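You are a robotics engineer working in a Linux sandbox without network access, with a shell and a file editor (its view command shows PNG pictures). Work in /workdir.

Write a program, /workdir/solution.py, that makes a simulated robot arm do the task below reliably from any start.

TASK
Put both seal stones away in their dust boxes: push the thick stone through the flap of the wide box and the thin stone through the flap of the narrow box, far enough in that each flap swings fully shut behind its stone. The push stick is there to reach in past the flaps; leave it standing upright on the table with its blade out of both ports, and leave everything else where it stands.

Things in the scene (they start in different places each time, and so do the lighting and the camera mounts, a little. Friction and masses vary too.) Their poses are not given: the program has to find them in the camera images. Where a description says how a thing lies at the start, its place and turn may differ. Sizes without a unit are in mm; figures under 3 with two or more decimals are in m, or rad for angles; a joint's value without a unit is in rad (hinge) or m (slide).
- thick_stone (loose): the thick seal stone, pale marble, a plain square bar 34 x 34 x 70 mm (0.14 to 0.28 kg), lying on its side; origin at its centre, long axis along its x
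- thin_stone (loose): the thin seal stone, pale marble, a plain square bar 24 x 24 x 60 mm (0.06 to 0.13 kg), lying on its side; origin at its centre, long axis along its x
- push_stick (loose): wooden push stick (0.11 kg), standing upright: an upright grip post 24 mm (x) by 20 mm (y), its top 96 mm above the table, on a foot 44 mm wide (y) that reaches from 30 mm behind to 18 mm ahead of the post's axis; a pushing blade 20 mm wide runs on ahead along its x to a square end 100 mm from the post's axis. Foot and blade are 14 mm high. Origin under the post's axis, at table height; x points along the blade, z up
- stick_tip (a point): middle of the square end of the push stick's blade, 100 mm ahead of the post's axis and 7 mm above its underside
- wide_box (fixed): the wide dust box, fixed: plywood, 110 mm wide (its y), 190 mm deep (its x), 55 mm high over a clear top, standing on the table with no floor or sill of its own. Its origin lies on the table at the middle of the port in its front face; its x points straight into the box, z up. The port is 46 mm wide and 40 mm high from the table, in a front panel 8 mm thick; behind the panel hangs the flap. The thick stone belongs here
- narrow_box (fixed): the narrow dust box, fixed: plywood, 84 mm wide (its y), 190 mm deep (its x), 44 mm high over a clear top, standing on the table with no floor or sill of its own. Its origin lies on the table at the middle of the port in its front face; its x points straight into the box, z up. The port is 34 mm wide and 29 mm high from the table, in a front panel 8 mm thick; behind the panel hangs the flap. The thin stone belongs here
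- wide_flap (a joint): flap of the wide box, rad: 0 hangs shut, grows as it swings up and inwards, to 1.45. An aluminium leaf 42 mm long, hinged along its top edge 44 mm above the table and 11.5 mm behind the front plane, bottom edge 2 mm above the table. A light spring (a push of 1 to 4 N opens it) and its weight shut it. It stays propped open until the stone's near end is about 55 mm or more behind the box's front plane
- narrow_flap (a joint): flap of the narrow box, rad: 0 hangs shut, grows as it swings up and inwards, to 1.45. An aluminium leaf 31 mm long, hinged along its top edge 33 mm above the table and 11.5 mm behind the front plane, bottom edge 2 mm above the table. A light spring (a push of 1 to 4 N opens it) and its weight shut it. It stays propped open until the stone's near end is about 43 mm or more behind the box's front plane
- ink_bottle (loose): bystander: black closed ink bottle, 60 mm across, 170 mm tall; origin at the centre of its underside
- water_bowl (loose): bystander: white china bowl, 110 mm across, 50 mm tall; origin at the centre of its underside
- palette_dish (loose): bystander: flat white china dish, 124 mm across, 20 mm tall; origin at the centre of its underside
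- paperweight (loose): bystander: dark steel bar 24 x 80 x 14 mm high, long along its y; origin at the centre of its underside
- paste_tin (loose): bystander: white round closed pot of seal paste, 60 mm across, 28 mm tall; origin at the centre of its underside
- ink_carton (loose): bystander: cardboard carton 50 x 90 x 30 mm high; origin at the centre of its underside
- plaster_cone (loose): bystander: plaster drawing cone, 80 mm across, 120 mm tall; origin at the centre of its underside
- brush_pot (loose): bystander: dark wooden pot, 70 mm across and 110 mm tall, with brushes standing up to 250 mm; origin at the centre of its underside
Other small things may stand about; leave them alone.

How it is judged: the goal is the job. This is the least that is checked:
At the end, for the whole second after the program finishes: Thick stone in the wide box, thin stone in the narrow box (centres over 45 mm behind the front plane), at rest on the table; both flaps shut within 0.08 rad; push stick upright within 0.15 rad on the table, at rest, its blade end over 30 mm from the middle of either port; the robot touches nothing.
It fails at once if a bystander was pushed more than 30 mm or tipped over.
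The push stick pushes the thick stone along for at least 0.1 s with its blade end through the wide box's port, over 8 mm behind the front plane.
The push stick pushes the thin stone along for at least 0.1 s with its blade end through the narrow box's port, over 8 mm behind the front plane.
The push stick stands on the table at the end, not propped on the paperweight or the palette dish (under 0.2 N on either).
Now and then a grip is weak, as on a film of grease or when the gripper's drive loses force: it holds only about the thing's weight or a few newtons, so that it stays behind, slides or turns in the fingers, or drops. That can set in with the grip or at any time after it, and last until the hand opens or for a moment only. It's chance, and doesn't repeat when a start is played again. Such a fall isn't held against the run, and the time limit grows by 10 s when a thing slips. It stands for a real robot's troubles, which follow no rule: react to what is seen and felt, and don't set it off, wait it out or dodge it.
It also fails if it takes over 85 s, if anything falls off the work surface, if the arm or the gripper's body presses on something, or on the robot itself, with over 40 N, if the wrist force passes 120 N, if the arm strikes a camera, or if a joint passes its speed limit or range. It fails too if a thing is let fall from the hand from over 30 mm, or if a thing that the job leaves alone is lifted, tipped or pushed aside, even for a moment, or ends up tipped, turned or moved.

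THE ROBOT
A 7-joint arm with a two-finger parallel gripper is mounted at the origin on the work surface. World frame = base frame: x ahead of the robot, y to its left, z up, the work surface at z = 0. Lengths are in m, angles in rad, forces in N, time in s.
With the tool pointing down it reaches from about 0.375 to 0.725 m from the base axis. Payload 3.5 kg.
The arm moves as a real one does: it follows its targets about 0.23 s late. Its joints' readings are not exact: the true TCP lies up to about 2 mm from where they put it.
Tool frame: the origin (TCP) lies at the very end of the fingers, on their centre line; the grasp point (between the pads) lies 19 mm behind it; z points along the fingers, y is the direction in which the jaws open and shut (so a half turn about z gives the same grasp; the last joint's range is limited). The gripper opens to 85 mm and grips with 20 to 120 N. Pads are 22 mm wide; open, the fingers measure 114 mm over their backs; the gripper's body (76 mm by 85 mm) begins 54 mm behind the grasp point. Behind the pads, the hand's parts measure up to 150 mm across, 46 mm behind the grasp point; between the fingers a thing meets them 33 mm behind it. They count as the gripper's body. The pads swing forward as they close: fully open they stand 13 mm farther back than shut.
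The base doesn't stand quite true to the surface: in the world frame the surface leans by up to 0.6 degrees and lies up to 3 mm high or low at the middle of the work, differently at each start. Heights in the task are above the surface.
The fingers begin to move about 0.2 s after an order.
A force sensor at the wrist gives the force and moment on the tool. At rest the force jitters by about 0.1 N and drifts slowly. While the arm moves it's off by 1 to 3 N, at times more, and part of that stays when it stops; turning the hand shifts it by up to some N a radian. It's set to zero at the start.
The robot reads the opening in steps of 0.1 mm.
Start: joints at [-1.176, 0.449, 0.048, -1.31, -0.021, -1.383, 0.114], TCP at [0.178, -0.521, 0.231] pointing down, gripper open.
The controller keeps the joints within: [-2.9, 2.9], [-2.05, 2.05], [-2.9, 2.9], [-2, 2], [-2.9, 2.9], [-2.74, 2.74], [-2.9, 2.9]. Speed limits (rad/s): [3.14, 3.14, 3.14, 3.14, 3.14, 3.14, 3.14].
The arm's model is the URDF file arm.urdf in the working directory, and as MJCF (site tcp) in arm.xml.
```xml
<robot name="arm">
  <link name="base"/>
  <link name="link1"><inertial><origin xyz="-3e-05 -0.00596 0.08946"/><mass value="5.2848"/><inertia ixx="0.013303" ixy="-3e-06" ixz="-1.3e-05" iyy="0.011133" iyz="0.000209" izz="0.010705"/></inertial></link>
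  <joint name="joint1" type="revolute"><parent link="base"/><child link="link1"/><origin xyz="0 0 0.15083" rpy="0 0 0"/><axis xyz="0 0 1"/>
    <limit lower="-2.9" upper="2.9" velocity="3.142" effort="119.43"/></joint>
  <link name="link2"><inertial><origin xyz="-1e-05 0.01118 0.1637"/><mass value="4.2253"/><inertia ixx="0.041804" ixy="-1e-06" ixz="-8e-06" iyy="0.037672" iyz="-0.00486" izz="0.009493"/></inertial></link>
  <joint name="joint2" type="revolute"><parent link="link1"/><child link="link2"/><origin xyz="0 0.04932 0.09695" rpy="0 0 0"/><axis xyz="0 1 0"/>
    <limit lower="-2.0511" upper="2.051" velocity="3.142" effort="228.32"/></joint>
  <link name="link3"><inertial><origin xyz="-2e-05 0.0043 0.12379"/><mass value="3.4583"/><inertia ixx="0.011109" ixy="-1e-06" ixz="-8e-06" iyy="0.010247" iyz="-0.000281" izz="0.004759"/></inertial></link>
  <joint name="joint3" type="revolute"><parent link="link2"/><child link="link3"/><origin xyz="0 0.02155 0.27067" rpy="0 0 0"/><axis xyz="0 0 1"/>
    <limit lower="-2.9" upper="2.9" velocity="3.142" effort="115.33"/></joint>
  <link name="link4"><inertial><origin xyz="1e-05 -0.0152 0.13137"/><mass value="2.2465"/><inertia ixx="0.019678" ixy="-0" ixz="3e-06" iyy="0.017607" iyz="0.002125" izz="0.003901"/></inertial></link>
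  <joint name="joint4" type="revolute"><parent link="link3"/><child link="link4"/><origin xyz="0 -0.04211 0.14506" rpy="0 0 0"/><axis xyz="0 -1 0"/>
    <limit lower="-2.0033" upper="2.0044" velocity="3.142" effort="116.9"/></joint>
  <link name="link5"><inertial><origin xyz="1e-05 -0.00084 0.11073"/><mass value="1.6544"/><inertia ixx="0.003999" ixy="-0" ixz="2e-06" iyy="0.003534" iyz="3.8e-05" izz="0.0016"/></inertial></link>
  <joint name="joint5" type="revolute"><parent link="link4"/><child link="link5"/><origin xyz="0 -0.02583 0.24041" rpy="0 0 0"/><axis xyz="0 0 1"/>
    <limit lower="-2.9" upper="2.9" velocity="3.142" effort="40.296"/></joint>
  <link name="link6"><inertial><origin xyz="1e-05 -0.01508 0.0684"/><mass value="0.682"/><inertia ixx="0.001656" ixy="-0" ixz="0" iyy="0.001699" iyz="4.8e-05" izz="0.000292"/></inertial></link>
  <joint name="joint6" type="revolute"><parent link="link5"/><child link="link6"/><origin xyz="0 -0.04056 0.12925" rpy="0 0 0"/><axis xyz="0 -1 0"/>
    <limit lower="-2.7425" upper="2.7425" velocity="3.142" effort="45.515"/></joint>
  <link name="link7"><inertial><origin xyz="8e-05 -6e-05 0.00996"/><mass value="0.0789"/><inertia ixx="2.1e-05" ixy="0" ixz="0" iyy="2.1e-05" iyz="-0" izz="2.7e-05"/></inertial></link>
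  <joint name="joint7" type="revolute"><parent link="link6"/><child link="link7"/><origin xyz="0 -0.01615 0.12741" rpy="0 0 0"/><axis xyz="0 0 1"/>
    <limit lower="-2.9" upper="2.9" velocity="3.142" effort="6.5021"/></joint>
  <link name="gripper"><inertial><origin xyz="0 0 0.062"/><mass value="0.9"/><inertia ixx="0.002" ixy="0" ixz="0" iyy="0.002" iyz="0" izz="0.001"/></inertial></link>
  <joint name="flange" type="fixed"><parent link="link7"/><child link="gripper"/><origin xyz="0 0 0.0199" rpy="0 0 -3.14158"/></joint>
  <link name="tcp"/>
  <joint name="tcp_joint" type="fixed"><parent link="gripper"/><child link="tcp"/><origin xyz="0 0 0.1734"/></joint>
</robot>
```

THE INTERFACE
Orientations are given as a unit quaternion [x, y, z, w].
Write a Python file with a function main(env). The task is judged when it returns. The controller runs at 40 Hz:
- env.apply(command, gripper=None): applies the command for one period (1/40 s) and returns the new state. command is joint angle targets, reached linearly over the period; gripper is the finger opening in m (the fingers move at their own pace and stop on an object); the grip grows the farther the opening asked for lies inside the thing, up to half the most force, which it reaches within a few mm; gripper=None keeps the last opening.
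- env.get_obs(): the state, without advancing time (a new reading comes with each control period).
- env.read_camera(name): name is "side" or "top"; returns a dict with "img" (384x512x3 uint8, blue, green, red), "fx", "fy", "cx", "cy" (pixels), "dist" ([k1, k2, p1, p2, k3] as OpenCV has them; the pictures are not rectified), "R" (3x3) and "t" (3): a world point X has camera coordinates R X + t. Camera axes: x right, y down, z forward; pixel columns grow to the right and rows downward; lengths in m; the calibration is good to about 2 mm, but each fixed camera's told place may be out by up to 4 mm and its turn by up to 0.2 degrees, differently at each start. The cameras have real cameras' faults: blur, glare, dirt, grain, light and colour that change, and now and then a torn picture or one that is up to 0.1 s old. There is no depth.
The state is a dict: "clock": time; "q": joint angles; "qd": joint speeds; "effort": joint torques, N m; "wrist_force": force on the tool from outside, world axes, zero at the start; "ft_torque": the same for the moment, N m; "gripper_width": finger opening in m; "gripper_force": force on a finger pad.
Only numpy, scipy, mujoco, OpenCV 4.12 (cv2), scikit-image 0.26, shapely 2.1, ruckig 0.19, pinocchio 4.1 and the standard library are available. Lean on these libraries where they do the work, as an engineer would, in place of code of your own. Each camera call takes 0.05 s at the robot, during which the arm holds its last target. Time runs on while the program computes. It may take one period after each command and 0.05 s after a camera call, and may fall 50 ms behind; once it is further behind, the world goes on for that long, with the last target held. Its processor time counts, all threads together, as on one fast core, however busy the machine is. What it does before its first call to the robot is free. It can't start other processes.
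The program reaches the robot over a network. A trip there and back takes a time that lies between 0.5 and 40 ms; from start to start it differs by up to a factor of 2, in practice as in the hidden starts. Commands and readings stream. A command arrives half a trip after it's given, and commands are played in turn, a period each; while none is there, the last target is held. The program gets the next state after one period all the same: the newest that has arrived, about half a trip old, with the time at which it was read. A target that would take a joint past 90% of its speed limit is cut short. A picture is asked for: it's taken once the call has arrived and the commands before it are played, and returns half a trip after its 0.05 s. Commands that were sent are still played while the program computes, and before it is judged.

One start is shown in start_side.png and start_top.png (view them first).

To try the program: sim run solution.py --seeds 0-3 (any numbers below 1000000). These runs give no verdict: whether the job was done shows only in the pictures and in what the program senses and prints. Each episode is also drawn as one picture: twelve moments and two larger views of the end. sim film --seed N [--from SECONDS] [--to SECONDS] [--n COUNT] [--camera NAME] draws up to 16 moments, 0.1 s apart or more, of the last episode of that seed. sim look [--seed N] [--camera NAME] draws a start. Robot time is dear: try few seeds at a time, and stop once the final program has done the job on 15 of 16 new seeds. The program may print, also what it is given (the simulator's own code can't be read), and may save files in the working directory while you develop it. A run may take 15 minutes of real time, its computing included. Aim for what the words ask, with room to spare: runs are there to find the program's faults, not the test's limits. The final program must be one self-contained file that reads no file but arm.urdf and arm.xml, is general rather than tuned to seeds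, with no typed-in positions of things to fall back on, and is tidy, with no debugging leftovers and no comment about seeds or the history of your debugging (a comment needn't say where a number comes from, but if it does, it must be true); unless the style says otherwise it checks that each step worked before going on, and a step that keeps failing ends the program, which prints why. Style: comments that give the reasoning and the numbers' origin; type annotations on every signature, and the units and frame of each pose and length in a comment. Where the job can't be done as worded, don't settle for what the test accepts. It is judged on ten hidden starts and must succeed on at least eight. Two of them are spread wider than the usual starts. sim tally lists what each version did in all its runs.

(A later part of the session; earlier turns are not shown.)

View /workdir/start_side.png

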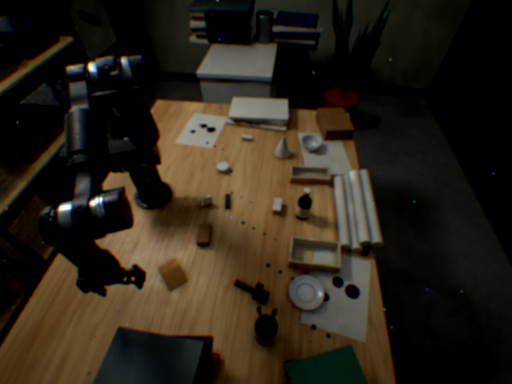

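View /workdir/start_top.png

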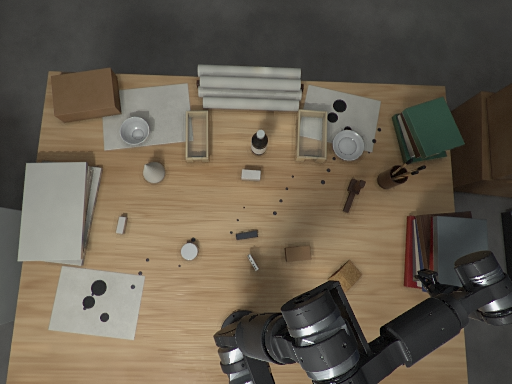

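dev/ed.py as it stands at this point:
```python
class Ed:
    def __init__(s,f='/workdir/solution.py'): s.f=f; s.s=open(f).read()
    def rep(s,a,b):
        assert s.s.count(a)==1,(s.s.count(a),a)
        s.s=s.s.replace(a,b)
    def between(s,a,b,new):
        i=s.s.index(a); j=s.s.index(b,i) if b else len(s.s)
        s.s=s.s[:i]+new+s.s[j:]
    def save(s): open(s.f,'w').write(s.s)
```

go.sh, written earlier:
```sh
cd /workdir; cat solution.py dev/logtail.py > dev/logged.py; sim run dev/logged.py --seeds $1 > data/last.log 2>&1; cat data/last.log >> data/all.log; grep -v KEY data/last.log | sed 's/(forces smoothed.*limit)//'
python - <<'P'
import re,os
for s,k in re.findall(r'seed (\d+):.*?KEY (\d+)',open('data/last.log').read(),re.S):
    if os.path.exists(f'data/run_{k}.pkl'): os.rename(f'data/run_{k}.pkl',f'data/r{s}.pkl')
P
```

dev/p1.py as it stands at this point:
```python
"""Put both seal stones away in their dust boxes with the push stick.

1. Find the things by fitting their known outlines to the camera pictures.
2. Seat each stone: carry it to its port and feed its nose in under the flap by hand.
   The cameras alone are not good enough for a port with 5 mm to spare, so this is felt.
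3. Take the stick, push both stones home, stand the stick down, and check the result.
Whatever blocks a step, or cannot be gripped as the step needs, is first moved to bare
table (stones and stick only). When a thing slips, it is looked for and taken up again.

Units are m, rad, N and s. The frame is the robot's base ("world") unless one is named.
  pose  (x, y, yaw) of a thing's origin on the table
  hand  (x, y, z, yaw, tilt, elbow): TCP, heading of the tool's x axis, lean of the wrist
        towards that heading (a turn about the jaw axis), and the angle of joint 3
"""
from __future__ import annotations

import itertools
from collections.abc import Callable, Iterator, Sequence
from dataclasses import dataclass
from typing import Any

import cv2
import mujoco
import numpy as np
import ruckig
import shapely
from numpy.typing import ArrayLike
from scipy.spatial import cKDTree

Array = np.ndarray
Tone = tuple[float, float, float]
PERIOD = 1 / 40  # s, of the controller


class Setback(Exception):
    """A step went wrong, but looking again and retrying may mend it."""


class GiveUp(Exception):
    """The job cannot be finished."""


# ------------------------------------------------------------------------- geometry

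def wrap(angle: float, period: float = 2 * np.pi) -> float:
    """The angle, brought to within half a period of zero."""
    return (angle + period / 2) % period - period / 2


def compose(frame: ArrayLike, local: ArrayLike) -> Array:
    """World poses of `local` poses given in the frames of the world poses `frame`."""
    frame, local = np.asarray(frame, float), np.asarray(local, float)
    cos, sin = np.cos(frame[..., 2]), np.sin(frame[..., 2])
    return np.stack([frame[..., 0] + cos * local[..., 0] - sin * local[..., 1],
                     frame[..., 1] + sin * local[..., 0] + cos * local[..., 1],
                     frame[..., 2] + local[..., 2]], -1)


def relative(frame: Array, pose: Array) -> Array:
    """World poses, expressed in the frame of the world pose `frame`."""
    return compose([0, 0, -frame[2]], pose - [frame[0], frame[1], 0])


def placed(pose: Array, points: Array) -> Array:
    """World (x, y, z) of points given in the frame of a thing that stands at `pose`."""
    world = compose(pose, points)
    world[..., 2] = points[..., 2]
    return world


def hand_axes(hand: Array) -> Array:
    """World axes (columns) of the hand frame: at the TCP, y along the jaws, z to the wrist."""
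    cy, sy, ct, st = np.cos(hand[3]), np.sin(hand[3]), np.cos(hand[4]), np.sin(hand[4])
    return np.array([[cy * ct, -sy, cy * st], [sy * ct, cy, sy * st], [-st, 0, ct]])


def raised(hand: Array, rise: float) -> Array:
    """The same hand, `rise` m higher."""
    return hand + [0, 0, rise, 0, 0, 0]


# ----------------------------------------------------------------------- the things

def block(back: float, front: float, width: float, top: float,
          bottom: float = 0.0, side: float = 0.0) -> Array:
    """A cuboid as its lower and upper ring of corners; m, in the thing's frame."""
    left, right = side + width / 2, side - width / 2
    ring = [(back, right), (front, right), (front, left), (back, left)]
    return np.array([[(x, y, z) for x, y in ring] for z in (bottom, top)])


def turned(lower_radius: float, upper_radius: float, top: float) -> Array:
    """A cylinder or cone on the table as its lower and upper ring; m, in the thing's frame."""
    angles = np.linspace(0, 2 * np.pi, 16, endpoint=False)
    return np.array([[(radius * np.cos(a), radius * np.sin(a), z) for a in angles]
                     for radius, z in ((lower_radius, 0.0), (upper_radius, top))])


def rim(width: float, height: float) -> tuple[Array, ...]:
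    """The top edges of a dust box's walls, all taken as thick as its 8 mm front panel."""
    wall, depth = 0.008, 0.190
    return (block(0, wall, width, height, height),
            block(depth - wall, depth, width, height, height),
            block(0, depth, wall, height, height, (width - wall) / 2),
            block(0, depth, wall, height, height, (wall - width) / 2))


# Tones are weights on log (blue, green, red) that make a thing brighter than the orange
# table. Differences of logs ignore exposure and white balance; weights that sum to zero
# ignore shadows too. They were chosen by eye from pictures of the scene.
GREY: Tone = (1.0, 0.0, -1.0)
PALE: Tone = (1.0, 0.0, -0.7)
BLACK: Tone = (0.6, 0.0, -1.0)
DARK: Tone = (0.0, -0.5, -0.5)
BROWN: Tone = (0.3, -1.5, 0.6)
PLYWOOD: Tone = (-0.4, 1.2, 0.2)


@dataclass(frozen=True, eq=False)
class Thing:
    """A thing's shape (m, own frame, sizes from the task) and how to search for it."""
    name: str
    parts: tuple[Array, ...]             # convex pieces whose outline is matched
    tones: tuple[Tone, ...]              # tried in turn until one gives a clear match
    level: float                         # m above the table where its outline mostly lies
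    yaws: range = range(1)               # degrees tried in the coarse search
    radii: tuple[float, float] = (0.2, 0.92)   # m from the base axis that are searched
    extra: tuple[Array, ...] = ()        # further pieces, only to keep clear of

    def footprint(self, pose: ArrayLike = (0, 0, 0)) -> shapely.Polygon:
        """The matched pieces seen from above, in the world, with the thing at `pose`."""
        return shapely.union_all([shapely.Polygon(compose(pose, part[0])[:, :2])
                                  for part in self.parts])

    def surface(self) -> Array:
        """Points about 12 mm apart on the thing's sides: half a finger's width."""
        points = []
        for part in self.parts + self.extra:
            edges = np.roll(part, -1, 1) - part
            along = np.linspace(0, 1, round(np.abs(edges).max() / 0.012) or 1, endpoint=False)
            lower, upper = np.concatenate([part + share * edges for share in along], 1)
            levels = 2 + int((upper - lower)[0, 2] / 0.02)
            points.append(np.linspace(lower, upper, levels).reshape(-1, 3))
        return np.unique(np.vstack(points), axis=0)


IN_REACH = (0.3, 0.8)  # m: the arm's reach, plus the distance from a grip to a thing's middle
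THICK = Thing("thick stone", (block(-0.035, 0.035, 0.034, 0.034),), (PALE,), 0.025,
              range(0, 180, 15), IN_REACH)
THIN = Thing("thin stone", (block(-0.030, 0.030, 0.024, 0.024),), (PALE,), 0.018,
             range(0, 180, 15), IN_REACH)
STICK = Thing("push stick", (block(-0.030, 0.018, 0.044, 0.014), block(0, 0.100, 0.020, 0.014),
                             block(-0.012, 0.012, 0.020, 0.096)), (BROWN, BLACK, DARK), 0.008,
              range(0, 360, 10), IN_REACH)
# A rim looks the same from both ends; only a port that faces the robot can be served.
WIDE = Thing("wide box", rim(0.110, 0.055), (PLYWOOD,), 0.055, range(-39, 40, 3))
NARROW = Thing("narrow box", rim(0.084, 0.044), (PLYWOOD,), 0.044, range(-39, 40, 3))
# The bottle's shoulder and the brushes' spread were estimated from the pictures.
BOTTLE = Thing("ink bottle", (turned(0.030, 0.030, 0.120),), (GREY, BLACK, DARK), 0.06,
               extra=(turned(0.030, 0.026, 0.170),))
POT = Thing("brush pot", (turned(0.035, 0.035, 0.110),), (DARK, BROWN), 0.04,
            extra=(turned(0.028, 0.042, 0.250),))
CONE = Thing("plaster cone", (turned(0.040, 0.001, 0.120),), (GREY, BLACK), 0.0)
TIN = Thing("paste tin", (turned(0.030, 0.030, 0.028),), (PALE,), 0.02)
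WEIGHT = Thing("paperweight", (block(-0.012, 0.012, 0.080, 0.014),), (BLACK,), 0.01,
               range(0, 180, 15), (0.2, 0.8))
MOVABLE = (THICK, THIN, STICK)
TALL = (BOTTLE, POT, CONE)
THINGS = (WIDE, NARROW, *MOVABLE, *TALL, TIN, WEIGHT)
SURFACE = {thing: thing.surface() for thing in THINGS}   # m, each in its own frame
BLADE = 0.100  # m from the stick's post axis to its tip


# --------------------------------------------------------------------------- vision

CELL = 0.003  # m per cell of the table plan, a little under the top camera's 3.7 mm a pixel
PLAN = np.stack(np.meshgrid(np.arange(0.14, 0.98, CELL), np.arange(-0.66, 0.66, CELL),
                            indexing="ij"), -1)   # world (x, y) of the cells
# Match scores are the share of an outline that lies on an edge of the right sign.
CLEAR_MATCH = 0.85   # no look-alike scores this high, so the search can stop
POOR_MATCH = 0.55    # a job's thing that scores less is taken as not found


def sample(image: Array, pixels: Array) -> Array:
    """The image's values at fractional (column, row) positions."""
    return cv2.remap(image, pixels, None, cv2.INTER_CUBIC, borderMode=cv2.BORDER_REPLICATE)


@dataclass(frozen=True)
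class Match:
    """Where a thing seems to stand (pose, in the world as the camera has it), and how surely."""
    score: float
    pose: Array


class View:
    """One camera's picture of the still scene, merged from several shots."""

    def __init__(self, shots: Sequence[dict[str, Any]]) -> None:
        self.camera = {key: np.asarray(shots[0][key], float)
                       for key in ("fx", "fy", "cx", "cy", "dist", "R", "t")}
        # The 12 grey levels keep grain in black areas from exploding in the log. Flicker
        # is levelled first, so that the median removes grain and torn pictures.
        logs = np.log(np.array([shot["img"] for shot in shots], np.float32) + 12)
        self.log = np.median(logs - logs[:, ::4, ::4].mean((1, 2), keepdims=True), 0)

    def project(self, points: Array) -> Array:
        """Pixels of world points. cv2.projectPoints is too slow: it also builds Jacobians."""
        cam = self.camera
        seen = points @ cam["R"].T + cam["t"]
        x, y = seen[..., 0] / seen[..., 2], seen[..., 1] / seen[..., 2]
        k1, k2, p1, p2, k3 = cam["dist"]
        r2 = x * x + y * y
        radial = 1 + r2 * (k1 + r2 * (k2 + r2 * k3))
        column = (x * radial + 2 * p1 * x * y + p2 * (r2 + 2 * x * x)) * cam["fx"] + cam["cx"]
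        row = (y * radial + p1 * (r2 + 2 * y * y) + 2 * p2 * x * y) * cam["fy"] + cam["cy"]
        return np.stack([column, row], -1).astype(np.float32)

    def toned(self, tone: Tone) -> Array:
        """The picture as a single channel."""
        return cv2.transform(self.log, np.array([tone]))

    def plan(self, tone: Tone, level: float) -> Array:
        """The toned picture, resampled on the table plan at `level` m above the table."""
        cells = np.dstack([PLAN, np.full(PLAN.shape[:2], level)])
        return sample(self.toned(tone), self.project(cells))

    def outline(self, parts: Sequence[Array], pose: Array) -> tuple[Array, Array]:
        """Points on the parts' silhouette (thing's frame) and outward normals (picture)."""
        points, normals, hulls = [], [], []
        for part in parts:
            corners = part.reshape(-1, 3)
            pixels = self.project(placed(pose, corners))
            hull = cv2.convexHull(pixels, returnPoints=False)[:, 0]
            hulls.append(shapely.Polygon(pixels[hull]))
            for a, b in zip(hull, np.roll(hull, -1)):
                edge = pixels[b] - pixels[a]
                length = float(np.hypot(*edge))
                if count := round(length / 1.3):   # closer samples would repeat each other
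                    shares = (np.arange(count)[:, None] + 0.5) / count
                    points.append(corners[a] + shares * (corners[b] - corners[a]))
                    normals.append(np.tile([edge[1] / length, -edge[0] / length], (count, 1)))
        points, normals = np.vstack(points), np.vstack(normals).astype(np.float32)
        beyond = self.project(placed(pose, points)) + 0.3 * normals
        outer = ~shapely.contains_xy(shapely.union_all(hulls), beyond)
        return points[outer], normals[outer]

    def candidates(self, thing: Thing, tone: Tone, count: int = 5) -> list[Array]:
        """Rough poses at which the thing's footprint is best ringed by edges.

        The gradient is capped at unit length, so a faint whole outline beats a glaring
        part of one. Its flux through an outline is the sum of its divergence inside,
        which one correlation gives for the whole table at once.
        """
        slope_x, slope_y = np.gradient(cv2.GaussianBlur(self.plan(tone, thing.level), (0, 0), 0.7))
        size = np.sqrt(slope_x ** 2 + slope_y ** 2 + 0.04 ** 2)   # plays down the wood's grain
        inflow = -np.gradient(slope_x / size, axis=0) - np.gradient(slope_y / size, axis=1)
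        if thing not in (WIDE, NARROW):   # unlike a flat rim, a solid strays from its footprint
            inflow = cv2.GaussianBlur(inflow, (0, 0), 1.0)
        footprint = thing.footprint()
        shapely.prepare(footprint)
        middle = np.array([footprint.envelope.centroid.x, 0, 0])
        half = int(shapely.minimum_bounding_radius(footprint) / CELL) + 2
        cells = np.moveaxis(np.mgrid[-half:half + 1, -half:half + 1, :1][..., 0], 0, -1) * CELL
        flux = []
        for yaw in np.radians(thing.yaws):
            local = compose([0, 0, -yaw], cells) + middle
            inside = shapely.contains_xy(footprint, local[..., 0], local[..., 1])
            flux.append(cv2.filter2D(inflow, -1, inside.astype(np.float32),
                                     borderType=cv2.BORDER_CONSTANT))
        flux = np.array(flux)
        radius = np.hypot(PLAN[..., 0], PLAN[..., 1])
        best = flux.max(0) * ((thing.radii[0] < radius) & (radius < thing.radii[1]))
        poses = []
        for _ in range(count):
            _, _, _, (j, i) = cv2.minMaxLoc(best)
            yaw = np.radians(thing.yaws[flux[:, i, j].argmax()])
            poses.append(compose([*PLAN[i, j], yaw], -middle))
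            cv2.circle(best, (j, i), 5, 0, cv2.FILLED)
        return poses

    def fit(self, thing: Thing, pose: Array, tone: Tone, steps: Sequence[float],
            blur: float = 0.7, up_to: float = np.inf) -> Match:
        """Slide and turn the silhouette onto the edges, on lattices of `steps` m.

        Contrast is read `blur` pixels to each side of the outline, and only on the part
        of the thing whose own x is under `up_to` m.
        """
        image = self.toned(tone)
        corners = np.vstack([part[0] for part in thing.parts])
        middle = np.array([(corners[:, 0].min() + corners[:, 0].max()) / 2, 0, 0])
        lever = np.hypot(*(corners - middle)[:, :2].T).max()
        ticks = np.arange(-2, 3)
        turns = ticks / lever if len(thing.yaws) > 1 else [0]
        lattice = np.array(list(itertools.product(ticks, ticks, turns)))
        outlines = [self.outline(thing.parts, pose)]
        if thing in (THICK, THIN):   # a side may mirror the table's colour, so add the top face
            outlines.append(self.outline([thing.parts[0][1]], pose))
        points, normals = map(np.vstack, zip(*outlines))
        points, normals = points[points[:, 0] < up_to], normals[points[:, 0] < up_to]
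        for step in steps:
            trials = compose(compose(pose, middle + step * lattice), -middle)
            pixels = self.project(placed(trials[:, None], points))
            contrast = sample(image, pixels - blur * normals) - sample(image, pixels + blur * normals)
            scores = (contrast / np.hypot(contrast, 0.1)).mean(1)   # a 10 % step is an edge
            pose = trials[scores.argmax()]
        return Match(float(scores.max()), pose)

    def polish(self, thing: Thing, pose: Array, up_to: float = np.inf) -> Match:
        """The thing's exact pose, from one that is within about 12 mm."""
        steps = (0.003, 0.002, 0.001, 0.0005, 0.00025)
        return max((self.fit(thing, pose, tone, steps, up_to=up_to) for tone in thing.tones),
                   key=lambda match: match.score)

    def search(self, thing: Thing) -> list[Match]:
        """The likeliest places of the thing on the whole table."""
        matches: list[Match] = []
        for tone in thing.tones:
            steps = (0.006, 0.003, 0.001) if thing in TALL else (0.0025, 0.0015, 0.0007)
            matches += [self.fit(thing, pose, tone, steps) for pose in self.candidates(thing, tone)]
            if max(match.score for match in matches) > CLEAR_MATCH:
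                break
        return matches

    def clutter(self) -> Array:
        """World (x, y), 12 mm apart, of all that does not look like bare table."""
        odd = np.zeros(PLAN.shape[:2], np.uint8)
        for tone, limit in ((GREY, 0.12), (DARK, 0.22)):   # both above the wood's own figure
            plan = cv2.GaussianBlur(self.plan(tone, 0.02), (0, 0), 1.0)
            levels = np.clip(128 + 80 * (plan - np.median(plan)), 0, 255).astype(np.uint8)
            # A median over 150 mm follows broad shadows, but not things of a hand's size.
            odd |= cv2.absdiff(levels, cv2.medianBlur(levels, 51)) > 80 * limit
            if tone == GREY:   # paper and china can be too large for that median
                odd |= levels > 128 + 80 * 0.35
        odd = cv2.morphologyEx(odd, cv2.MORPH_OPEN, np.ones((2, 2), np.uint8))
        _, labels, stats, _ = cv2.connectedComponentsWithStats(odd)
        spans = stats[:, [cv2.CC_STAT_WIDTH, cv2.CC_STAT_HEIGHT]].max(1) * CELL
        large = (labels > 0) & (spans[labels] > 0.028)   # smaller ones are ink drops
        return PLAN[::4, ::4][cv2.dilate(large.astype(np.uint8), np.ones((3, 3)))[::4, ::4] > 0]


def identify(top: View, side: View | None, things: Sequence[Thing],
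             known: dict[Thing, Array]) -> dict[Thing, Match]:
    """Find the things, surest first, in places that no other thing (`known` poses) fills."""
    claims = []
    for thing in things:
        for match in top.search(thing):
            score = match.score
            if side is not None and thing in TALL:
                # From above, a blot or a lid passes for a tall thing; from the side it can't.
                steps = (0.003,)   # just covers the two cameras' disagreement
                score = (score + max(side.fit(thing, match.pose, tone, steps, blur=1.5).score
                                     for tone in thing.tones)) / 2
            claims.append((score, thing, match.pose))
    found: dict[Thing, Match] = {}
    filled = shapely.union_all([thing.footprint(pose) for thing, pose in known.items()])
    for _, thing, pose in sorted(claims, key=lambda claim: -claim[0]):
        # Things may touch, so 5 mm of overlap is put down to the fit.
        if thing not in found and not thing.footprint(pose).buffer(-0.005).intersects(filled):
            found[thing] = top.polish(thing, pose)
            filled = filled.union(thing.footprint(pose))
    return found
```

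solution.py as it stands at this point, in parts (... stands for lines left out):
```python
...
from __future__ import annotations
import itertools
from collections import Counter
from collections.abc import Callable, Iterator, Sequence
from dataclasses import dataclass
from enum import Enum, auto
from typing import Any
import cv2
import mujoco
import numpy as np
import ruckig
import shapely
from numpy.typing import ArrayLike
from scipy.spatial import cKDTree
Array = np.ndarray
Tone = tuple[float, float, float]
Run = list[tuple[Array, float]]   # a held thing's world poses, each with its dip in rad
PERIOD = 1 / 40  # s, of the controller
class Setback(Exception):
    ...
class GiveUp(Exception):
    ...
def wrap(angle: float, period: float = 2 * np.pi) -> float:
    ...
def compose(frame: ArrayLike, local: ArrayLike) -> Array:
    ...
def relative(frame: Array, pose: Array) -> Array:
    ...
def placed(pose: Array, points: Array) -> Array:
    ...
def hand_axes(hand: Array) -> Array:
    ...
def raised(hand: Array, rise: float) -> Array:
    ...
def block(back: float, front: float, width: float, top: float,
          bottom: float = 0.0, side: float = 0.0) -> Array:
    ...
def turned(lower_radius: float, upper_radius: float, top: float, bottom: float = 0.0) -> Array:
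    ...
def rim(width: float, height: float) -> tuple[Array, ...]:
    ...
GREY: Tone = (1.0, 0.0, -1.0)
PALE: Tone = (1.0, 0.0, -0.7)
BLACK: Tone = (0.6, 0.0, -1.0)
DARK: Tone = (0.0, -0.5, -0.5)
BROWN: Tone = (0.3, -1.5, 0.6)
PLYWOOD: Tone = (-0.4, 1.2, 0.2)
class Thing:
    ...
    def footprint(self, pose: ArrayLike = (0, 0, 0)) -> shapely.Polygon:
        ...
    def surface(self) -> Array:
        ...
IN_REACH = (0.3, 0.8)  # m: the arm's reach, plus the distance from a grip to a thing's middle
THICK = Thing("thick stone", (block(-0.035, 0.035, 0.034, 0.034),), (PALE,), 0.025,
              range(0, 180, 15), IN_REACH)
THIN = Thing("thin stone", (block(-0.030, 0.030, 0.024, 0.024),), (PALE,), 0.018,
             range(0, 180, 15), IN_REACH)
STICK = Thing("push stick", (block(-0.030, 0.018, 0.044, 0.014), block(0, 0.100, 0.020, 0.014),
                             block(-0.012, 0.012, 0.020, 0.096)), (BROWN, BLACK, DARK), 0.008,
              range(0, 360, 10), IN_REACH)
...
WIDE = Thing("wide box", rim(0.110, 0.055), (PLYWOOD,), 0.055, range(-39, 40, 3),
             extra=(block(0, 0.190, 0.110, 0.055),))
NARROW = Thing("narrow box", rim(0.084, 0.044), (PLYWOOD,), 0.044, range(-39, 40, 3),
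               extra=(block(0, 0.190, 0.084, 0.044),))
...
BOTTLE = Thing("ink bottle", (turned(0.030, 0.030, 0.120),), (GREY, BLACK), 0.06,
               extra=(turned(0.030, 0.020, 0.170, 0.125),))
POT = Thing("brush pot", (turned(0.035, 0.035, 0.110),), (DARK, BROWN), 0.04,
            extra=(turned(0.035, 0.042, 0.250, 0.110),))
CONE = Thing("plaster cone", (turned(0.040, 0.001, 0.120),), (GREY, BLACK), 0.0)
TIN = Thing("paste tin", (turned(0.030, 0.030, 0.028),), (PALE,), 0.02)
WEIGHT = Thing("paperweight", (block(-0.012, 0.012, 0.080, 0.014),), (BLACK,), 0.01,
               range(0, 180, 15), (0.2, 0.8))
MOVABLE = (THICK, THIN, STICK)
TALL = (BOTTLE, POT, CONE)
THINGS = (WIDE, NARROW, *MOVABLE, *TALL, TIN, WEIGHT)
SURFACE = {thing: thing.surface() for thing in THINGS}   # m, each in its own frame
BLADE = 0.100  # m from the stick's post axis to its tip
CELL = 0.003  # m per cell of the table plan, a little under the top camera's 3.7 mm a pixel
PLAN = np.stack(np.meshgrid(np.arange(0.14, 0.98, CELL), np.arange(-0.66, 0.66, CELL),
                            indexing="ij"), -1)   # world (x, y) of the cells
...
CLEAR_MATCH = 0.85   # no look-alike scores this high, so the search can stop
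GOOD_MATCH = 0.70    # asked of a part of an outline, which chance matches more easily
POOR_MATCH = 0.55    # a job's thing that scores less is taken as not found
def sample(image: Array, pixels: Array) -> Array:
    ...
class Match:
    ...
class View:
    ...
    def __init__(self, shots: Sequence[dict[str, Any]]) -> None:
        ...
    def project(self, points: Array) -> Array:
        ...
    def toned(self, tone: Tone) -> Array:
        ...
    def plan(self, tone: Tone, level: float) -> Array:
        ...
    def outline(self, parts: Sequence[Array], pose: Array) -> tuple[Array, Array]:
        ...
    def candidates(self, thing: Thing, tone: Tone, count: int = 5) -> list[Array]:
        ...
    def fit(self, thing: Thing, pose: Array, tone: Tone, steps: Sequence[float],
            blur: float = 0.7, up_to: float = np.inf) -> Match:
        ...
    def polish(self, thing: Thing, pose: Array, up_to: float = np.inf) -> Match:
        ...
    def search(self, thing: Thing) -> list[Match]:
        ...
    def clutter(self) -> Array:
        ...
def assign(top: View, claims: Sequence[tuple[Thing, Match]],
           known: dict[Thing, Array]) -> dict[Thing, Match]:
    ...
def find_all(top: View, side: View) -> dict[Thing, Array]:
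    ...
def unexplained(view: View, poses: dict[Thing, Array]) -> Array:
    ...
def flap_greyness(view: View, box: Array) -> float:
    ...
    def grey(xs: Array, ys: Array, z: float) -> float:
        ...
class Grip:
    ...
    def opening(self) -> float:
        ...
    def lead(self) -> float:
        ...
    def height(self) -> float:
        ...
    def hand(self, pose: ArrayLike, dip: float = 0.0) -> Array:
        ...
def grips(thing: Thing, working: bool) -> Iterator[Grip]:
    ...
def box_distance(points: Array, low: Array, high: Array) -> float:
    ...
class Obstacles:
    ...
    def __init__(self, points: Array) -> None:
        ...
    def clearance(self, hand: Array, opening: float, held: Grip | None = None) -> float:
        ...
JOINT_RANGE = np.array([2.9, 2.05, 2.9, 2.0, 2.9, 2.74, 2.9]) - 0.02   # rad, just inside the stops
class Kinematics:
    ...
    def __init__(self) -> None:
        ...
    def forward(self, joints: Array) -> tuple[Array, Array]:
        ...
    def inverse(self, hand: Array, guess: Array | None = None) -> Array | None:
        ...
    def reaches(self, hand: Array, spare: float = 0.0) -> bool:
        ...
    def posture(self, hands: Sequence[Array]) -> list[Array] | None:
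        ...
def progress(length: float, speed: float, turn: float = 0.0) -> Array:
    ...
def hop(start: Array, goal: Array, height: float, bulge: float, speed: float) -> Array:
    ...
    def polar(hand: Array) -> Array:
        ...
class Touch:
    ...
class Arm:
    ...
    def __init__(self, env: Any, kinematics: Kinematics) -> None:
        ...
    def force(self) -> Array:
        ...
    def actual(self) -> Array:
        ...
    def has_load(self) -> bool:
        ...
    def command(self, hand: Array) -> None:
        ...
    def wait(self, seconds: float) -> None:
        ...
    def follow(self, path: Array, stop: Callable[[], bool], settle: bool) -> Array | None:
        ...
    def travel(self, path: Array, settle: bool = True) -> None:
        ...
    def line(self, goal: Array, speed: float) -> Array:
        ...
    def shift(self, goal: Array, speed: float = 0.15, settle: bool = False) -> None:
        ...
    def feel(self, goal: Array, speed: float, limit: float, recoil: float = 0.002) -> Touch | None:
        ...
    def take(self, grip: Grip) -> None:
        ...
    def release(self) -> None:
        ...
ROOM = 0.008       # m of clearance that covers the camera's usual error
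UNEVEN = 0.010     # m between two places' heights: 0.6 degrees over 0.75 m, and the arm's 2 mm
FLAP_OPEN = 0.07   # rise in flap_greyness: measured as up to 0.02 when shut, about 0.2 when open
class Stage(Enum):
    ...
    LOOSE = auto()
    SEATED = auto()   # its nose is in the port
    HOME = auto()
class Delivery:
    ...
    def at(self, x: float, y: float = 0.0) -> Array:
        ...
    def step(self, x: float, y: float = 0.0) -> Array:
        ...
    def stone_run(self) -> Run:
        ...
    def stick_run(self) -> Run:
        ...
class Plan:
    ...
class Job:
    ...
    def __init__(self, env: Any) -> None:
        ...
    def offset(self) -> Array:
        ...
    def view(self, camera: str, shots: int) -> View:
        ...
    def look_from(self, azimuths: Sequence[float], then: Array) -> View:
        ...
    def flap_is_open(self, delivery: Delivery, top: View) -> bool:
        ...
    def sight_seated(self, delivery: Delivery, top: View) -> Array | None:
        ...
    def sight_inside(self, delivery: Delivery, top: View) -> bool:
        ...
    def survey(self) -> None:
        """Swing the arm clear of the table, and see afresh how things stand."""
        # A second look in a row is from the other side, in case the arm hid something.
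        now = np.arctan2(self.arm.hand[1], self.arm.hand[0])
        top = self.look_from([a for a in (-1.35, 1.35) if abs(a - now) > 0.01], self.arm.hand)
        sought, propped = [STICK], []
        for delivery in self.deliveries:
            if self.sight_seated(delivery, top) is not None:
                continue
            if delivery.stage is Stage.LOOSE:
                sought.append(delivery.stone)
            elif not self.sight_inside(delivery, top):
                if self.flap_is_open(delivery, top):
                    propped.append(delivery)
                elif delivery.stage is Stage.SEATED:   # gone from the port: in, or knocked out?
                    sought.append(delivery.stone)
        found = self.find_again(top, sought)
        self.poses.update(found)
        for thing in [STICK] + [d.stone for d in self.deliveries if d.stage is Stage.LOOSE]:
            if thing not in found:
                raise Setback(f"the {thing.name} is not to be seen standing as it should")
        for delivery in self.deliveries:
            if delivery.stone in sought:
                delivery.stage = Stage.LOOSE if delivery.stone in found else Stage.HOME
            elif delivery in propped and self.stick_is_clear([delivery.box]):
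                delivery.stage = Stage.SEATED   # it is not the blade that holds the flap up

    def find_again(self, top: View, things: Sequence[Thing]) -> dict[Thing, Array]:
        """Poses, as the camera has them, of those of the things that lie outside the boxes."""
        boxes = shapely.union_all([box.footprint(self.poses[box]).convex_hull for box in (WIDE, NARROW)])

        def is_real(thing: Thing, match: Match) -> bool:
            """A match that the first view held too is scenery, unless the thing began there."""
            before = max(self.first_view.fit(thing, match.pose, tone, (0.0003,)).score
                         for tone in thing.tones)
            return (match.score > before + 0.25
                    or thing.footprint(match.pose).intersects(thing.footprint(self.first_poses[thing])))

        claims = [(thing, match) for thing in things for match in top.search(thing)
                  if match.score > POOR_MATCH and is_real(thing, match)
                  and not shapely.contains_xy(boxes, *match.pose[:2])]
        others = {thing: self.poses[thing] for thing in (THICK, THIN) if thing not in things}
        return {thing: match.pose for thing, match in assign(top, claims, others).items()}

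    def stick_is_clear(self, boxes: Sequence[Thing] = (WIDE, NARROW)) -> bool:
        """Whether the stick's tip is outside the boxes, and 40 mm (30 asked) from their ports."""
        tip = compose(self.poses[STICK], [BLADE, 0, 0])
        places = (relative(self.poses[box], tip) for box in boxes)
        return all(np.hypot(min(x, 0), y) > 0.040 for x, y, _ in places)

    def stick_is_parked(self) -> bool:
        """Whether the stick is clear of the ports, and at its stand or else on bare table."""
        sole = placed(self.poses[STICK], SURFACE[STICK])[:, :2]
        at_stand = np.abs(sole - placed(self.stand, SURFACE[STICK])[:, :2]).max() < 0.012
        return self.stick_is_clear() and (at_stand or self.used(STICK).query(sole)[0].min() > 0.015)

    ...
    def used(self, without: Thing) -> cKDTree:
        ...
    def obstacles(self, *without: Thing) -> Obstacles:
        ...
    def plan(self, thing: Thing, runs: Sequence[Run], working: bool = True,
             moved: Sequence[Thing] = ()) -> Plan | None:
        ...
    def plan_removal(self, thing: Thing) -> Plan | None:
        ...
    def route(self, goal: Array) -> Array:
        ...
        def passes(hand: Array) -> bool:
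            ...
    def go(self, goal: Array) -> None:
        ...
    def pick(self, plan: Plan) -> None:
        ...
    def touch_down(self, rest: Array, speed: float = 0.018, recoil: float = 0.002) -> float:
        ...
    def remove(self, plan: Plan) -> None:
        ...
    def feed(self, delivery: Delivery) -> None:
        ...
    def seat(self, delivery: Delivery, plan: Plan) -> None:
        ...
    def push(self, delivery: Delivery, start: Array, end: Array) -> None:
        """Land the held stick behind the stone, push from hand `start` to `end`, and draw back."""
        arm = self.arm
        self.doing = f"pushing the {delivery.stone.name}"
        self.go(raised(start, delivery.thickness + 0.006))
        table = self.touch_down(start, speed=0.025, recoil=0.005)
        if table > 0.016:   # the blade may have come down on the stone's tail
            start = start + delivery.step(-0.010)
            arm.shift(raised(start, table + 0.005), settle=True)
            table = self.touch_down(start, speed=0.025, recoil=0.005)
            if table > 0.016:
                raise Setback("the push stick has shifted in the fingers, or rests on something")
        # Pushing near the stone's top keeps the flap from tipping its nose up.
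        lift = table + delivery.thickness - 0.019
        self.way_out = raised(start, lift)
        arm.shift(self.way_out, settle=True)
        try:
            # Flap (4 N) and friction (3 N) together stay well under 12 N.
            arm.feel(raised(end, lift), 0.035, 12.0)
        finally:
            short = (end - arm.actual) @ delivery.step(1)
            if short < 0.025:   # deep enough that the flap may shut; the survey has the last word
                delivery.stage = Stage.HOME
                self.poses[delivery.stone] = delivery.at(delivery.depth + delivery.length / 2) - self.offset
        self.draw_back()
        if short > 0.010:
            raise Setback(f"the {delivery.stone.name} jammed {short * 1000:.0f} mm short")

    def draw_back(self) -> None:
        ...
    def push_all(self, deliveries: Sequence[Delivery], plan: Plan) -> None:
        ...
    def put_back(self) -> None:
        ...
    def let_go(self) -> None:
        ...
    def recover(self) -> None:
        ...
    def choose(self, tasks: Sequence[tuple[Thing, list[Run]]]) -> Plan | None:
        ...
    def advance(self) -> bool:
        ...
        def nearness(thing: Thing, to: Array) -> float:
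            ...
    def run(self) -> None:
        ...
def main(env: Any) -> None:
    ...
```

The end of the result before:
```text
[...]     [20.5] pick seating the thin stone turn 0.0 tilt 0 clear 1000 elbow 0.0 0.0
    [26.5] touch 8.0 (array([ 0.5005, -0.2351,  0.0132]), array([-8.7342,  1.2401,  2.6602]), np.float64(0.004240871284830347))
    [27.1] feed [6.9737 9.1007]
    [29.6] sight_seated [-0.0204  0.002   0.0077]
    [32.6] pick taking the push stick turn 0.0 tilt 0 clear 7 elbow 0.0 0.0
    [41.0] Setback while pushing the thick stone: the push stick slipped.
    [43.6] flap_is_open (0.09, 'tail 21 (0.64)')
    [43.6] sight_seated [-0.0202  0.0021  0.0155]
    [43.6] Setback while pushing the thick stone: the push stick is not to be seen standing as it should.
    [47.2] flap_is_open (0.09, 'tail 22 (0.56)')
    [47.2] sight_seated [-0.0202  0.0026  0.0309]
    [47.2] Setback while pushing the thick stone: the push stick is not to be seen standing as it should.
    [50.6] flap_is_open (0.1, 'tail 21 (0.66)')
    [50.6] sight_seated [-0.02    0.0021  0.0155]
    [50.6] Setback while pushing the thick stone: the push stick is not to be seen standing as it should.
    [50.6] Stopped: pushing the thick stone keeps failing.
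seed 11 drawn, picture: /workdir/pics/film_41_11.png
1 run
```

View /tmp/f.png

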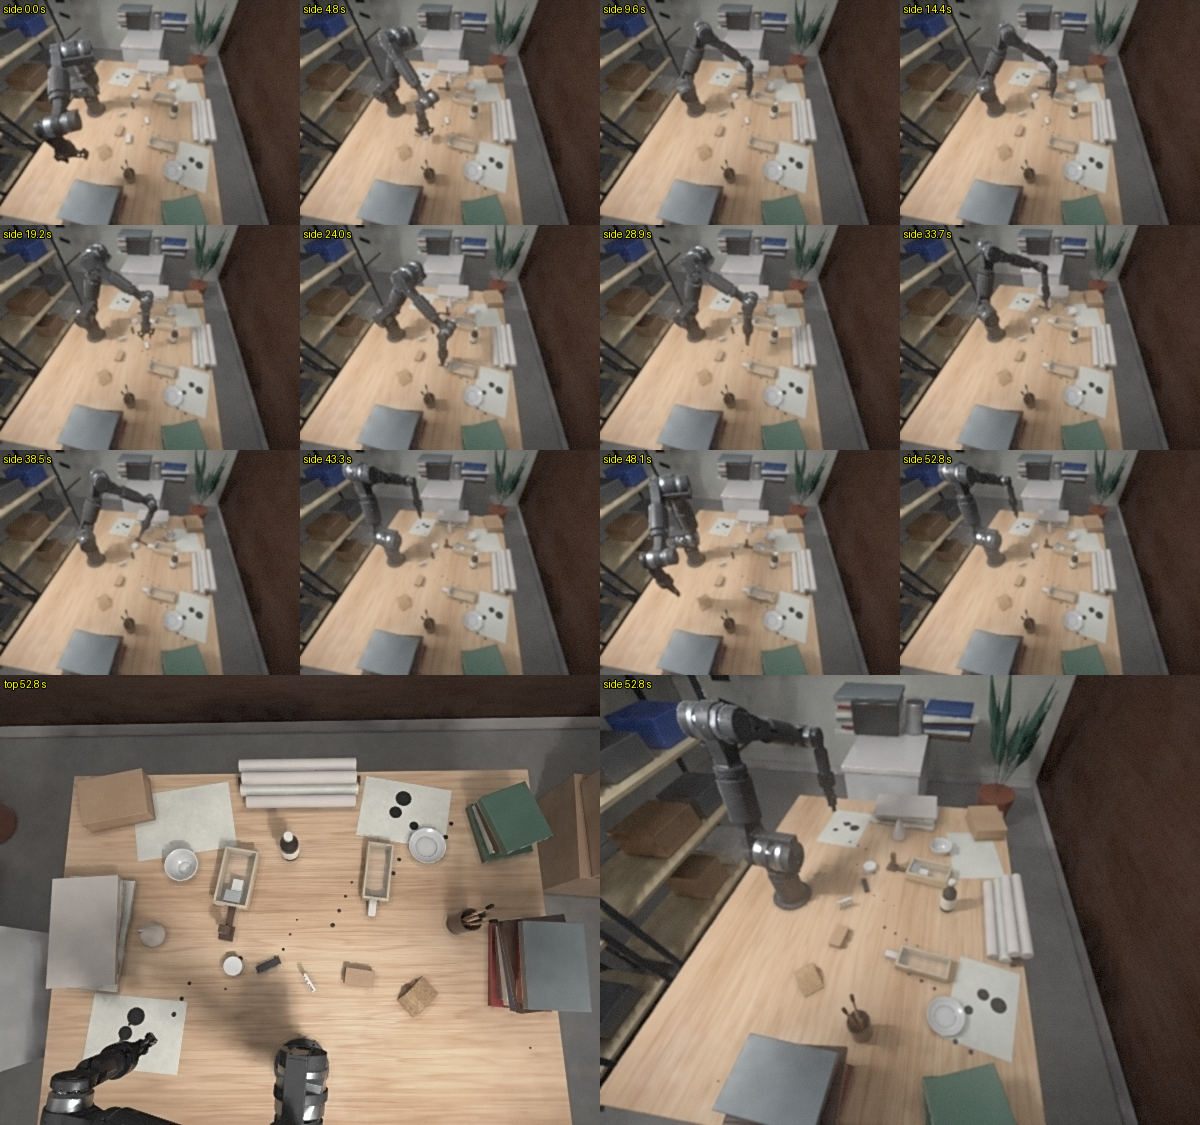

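```bash
cd /workdir; cat > /tmp/e.py <<'E'
import sys; sys.path.insert(0,'dev')
from ed import Ed
e=Ed()
e.between("        claims = [(thing, match) for thing in things for match","    def stick_is_clear",'''        claims = [(thing, match) for thing in things for match in top.search(thing)
                  if match.score > POOR_MATCH]
        # A stick left in a port shows only its rear part, too little for the general search.
        for box, tip in itertools.product((WIDE, NARROW), (0.02, 0.04, 0.06, 0.08)):
            match = top.polish(STICK, compose(self.poses[box], [tip - BLADE, 0, 0]), BLADE - tip)
            if match.score > GOOD_MATCH:
                claims.append((STICK, match))
        claims = [(thing, match) for thing, match in claims
                  if is_real(thing, match) and not shapely.contains_xy(boxes, *match.pose[:2])]
        others = {stone: self.poses[stone] for stone in seated}
        return {thing: match.pose for thing, match in assign(top, claims, others).items()}

''')
e.rep('''things: Sequence[Thing]) -> dict[Thing, Array]:
        """Poses, as the camera has them, of those of the things that lie outside the boxes."""''','''things: Sequence[Thing],
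                   seated: Sequence[Thing]) -> dict[Thing, Array]:
        """The camera's poses of the things seen outside the boxes and off the `seated` stones."""''')
e.rep("sought, propped = [STICK], []","sought, seated, propped = [STICK], [], []")
e.rep('''                continue
            if delivery.stage is Stage.LOOSE:
''','''                seated.append(delivery.stone)
            elif delivery.stage is Stage.LOOSE:
''')
e.rep("self.find_again(top, sought)","self.find_again(top, sought, seated)")
e.rep('''            elif not self.sight_inside(delivery, top):
''','''            elif not self.sight_inside(delivery, top):
                self.poses[delivery.stone] = delivery.at(delivery.length / 2) - self.offset
''')
e.rep('''                self.poses[delivery.stone] = delivery.at(delivery.depth + delivery.length / 2) - self.offset
''','''                self.poses[delivery.stone] = delivery.at(delivery.length / 2) - self.offset
''')
e.save()
E
python /tmp/e.py; sed -i "s/>90:/>132:/; s/>112:/>152:/; s/\[0,0.006,0\]/[0,-0.007,0]/" dev/fault.py; bash dev/go.sh 20 dev/fault.py; cp $(grep -o '/workdir/pics/\S*' data/last.log) /tmp/f.png
```

View /tmp/f.png

```text
seed 20: ran (70.23 s, 3.04 s of it while the program computed)
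  peaks : {'wrist_N': 23.3, 'joint_speed': 0.65}
  printed:
    [4.5] pick seating the thin stone turn 0.0 tilt 0 clear 27 elbow 0.0 0.0
    [5.0] Setback while seating the thin stone: the thin stone slipped.
    [8.0] survey (['LOOSE', 'LOOSE'], array([-0.2092, -0.2782,  4.1815]))
    [11.7] pick seating the thin stone turn 0.0 tilt 0 clear 27 elbow 0.0 0.0
    [17.7] touch 8.0 (array([0.5461, 0.2197, 0.0114]), array([-9.4377, -3.1881,  2.633 ]), np.float64(0.045994798748101196))
    [18.3] feed [ 2.8593 -0.    ]
    [20.8] sight_seated [-0.0204  0.002  -0.0155]
    [23.4] pick seating the thick stone turn 0.0 tilt 0 clear 67 elbow 0.0 0.0
    [29.7] touch 8.0 (array([ 0.5375, -0.062 ,  0.0151]), array([-8.7459,  0.2665,  0.2821]), np.float64(0.0809808064293981))
    [30.3] feed [ 0.0417 -1.6698]
    [32.8] sight_seated [-0.0245  0.0025  0.045 ]
    [35.5] pick taking the push stick turn 0.0 tilt 0 clear 44 elbow 0.0 0.0
    [44.5] Setback while pushing the thick stone: the push stick slipped.
    [47.4] sight_seated [-0.02    0.0022 -0.0155]
    [47.4] survey (['HOME', 'SEATED'], array([0.0612, 0.009 , 0.0947]))
    [52.6] pick taking the push stick turn 0.0 tilt 0 clear 24 elbow 0.0 0.0
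    [68.1] flap_is_open (0.0, 'tail 63 (0.90)')
    [68.1] survey (['HOME', 'HOME'], array([-0.2112, -0.2773,  4.1815]))
    [68.1] Done: both stones are in, both flaps look shut, and the stick stands clear.
seed 20 drawn, picture: /workdir/pics/film_42_20.png
1 run
```

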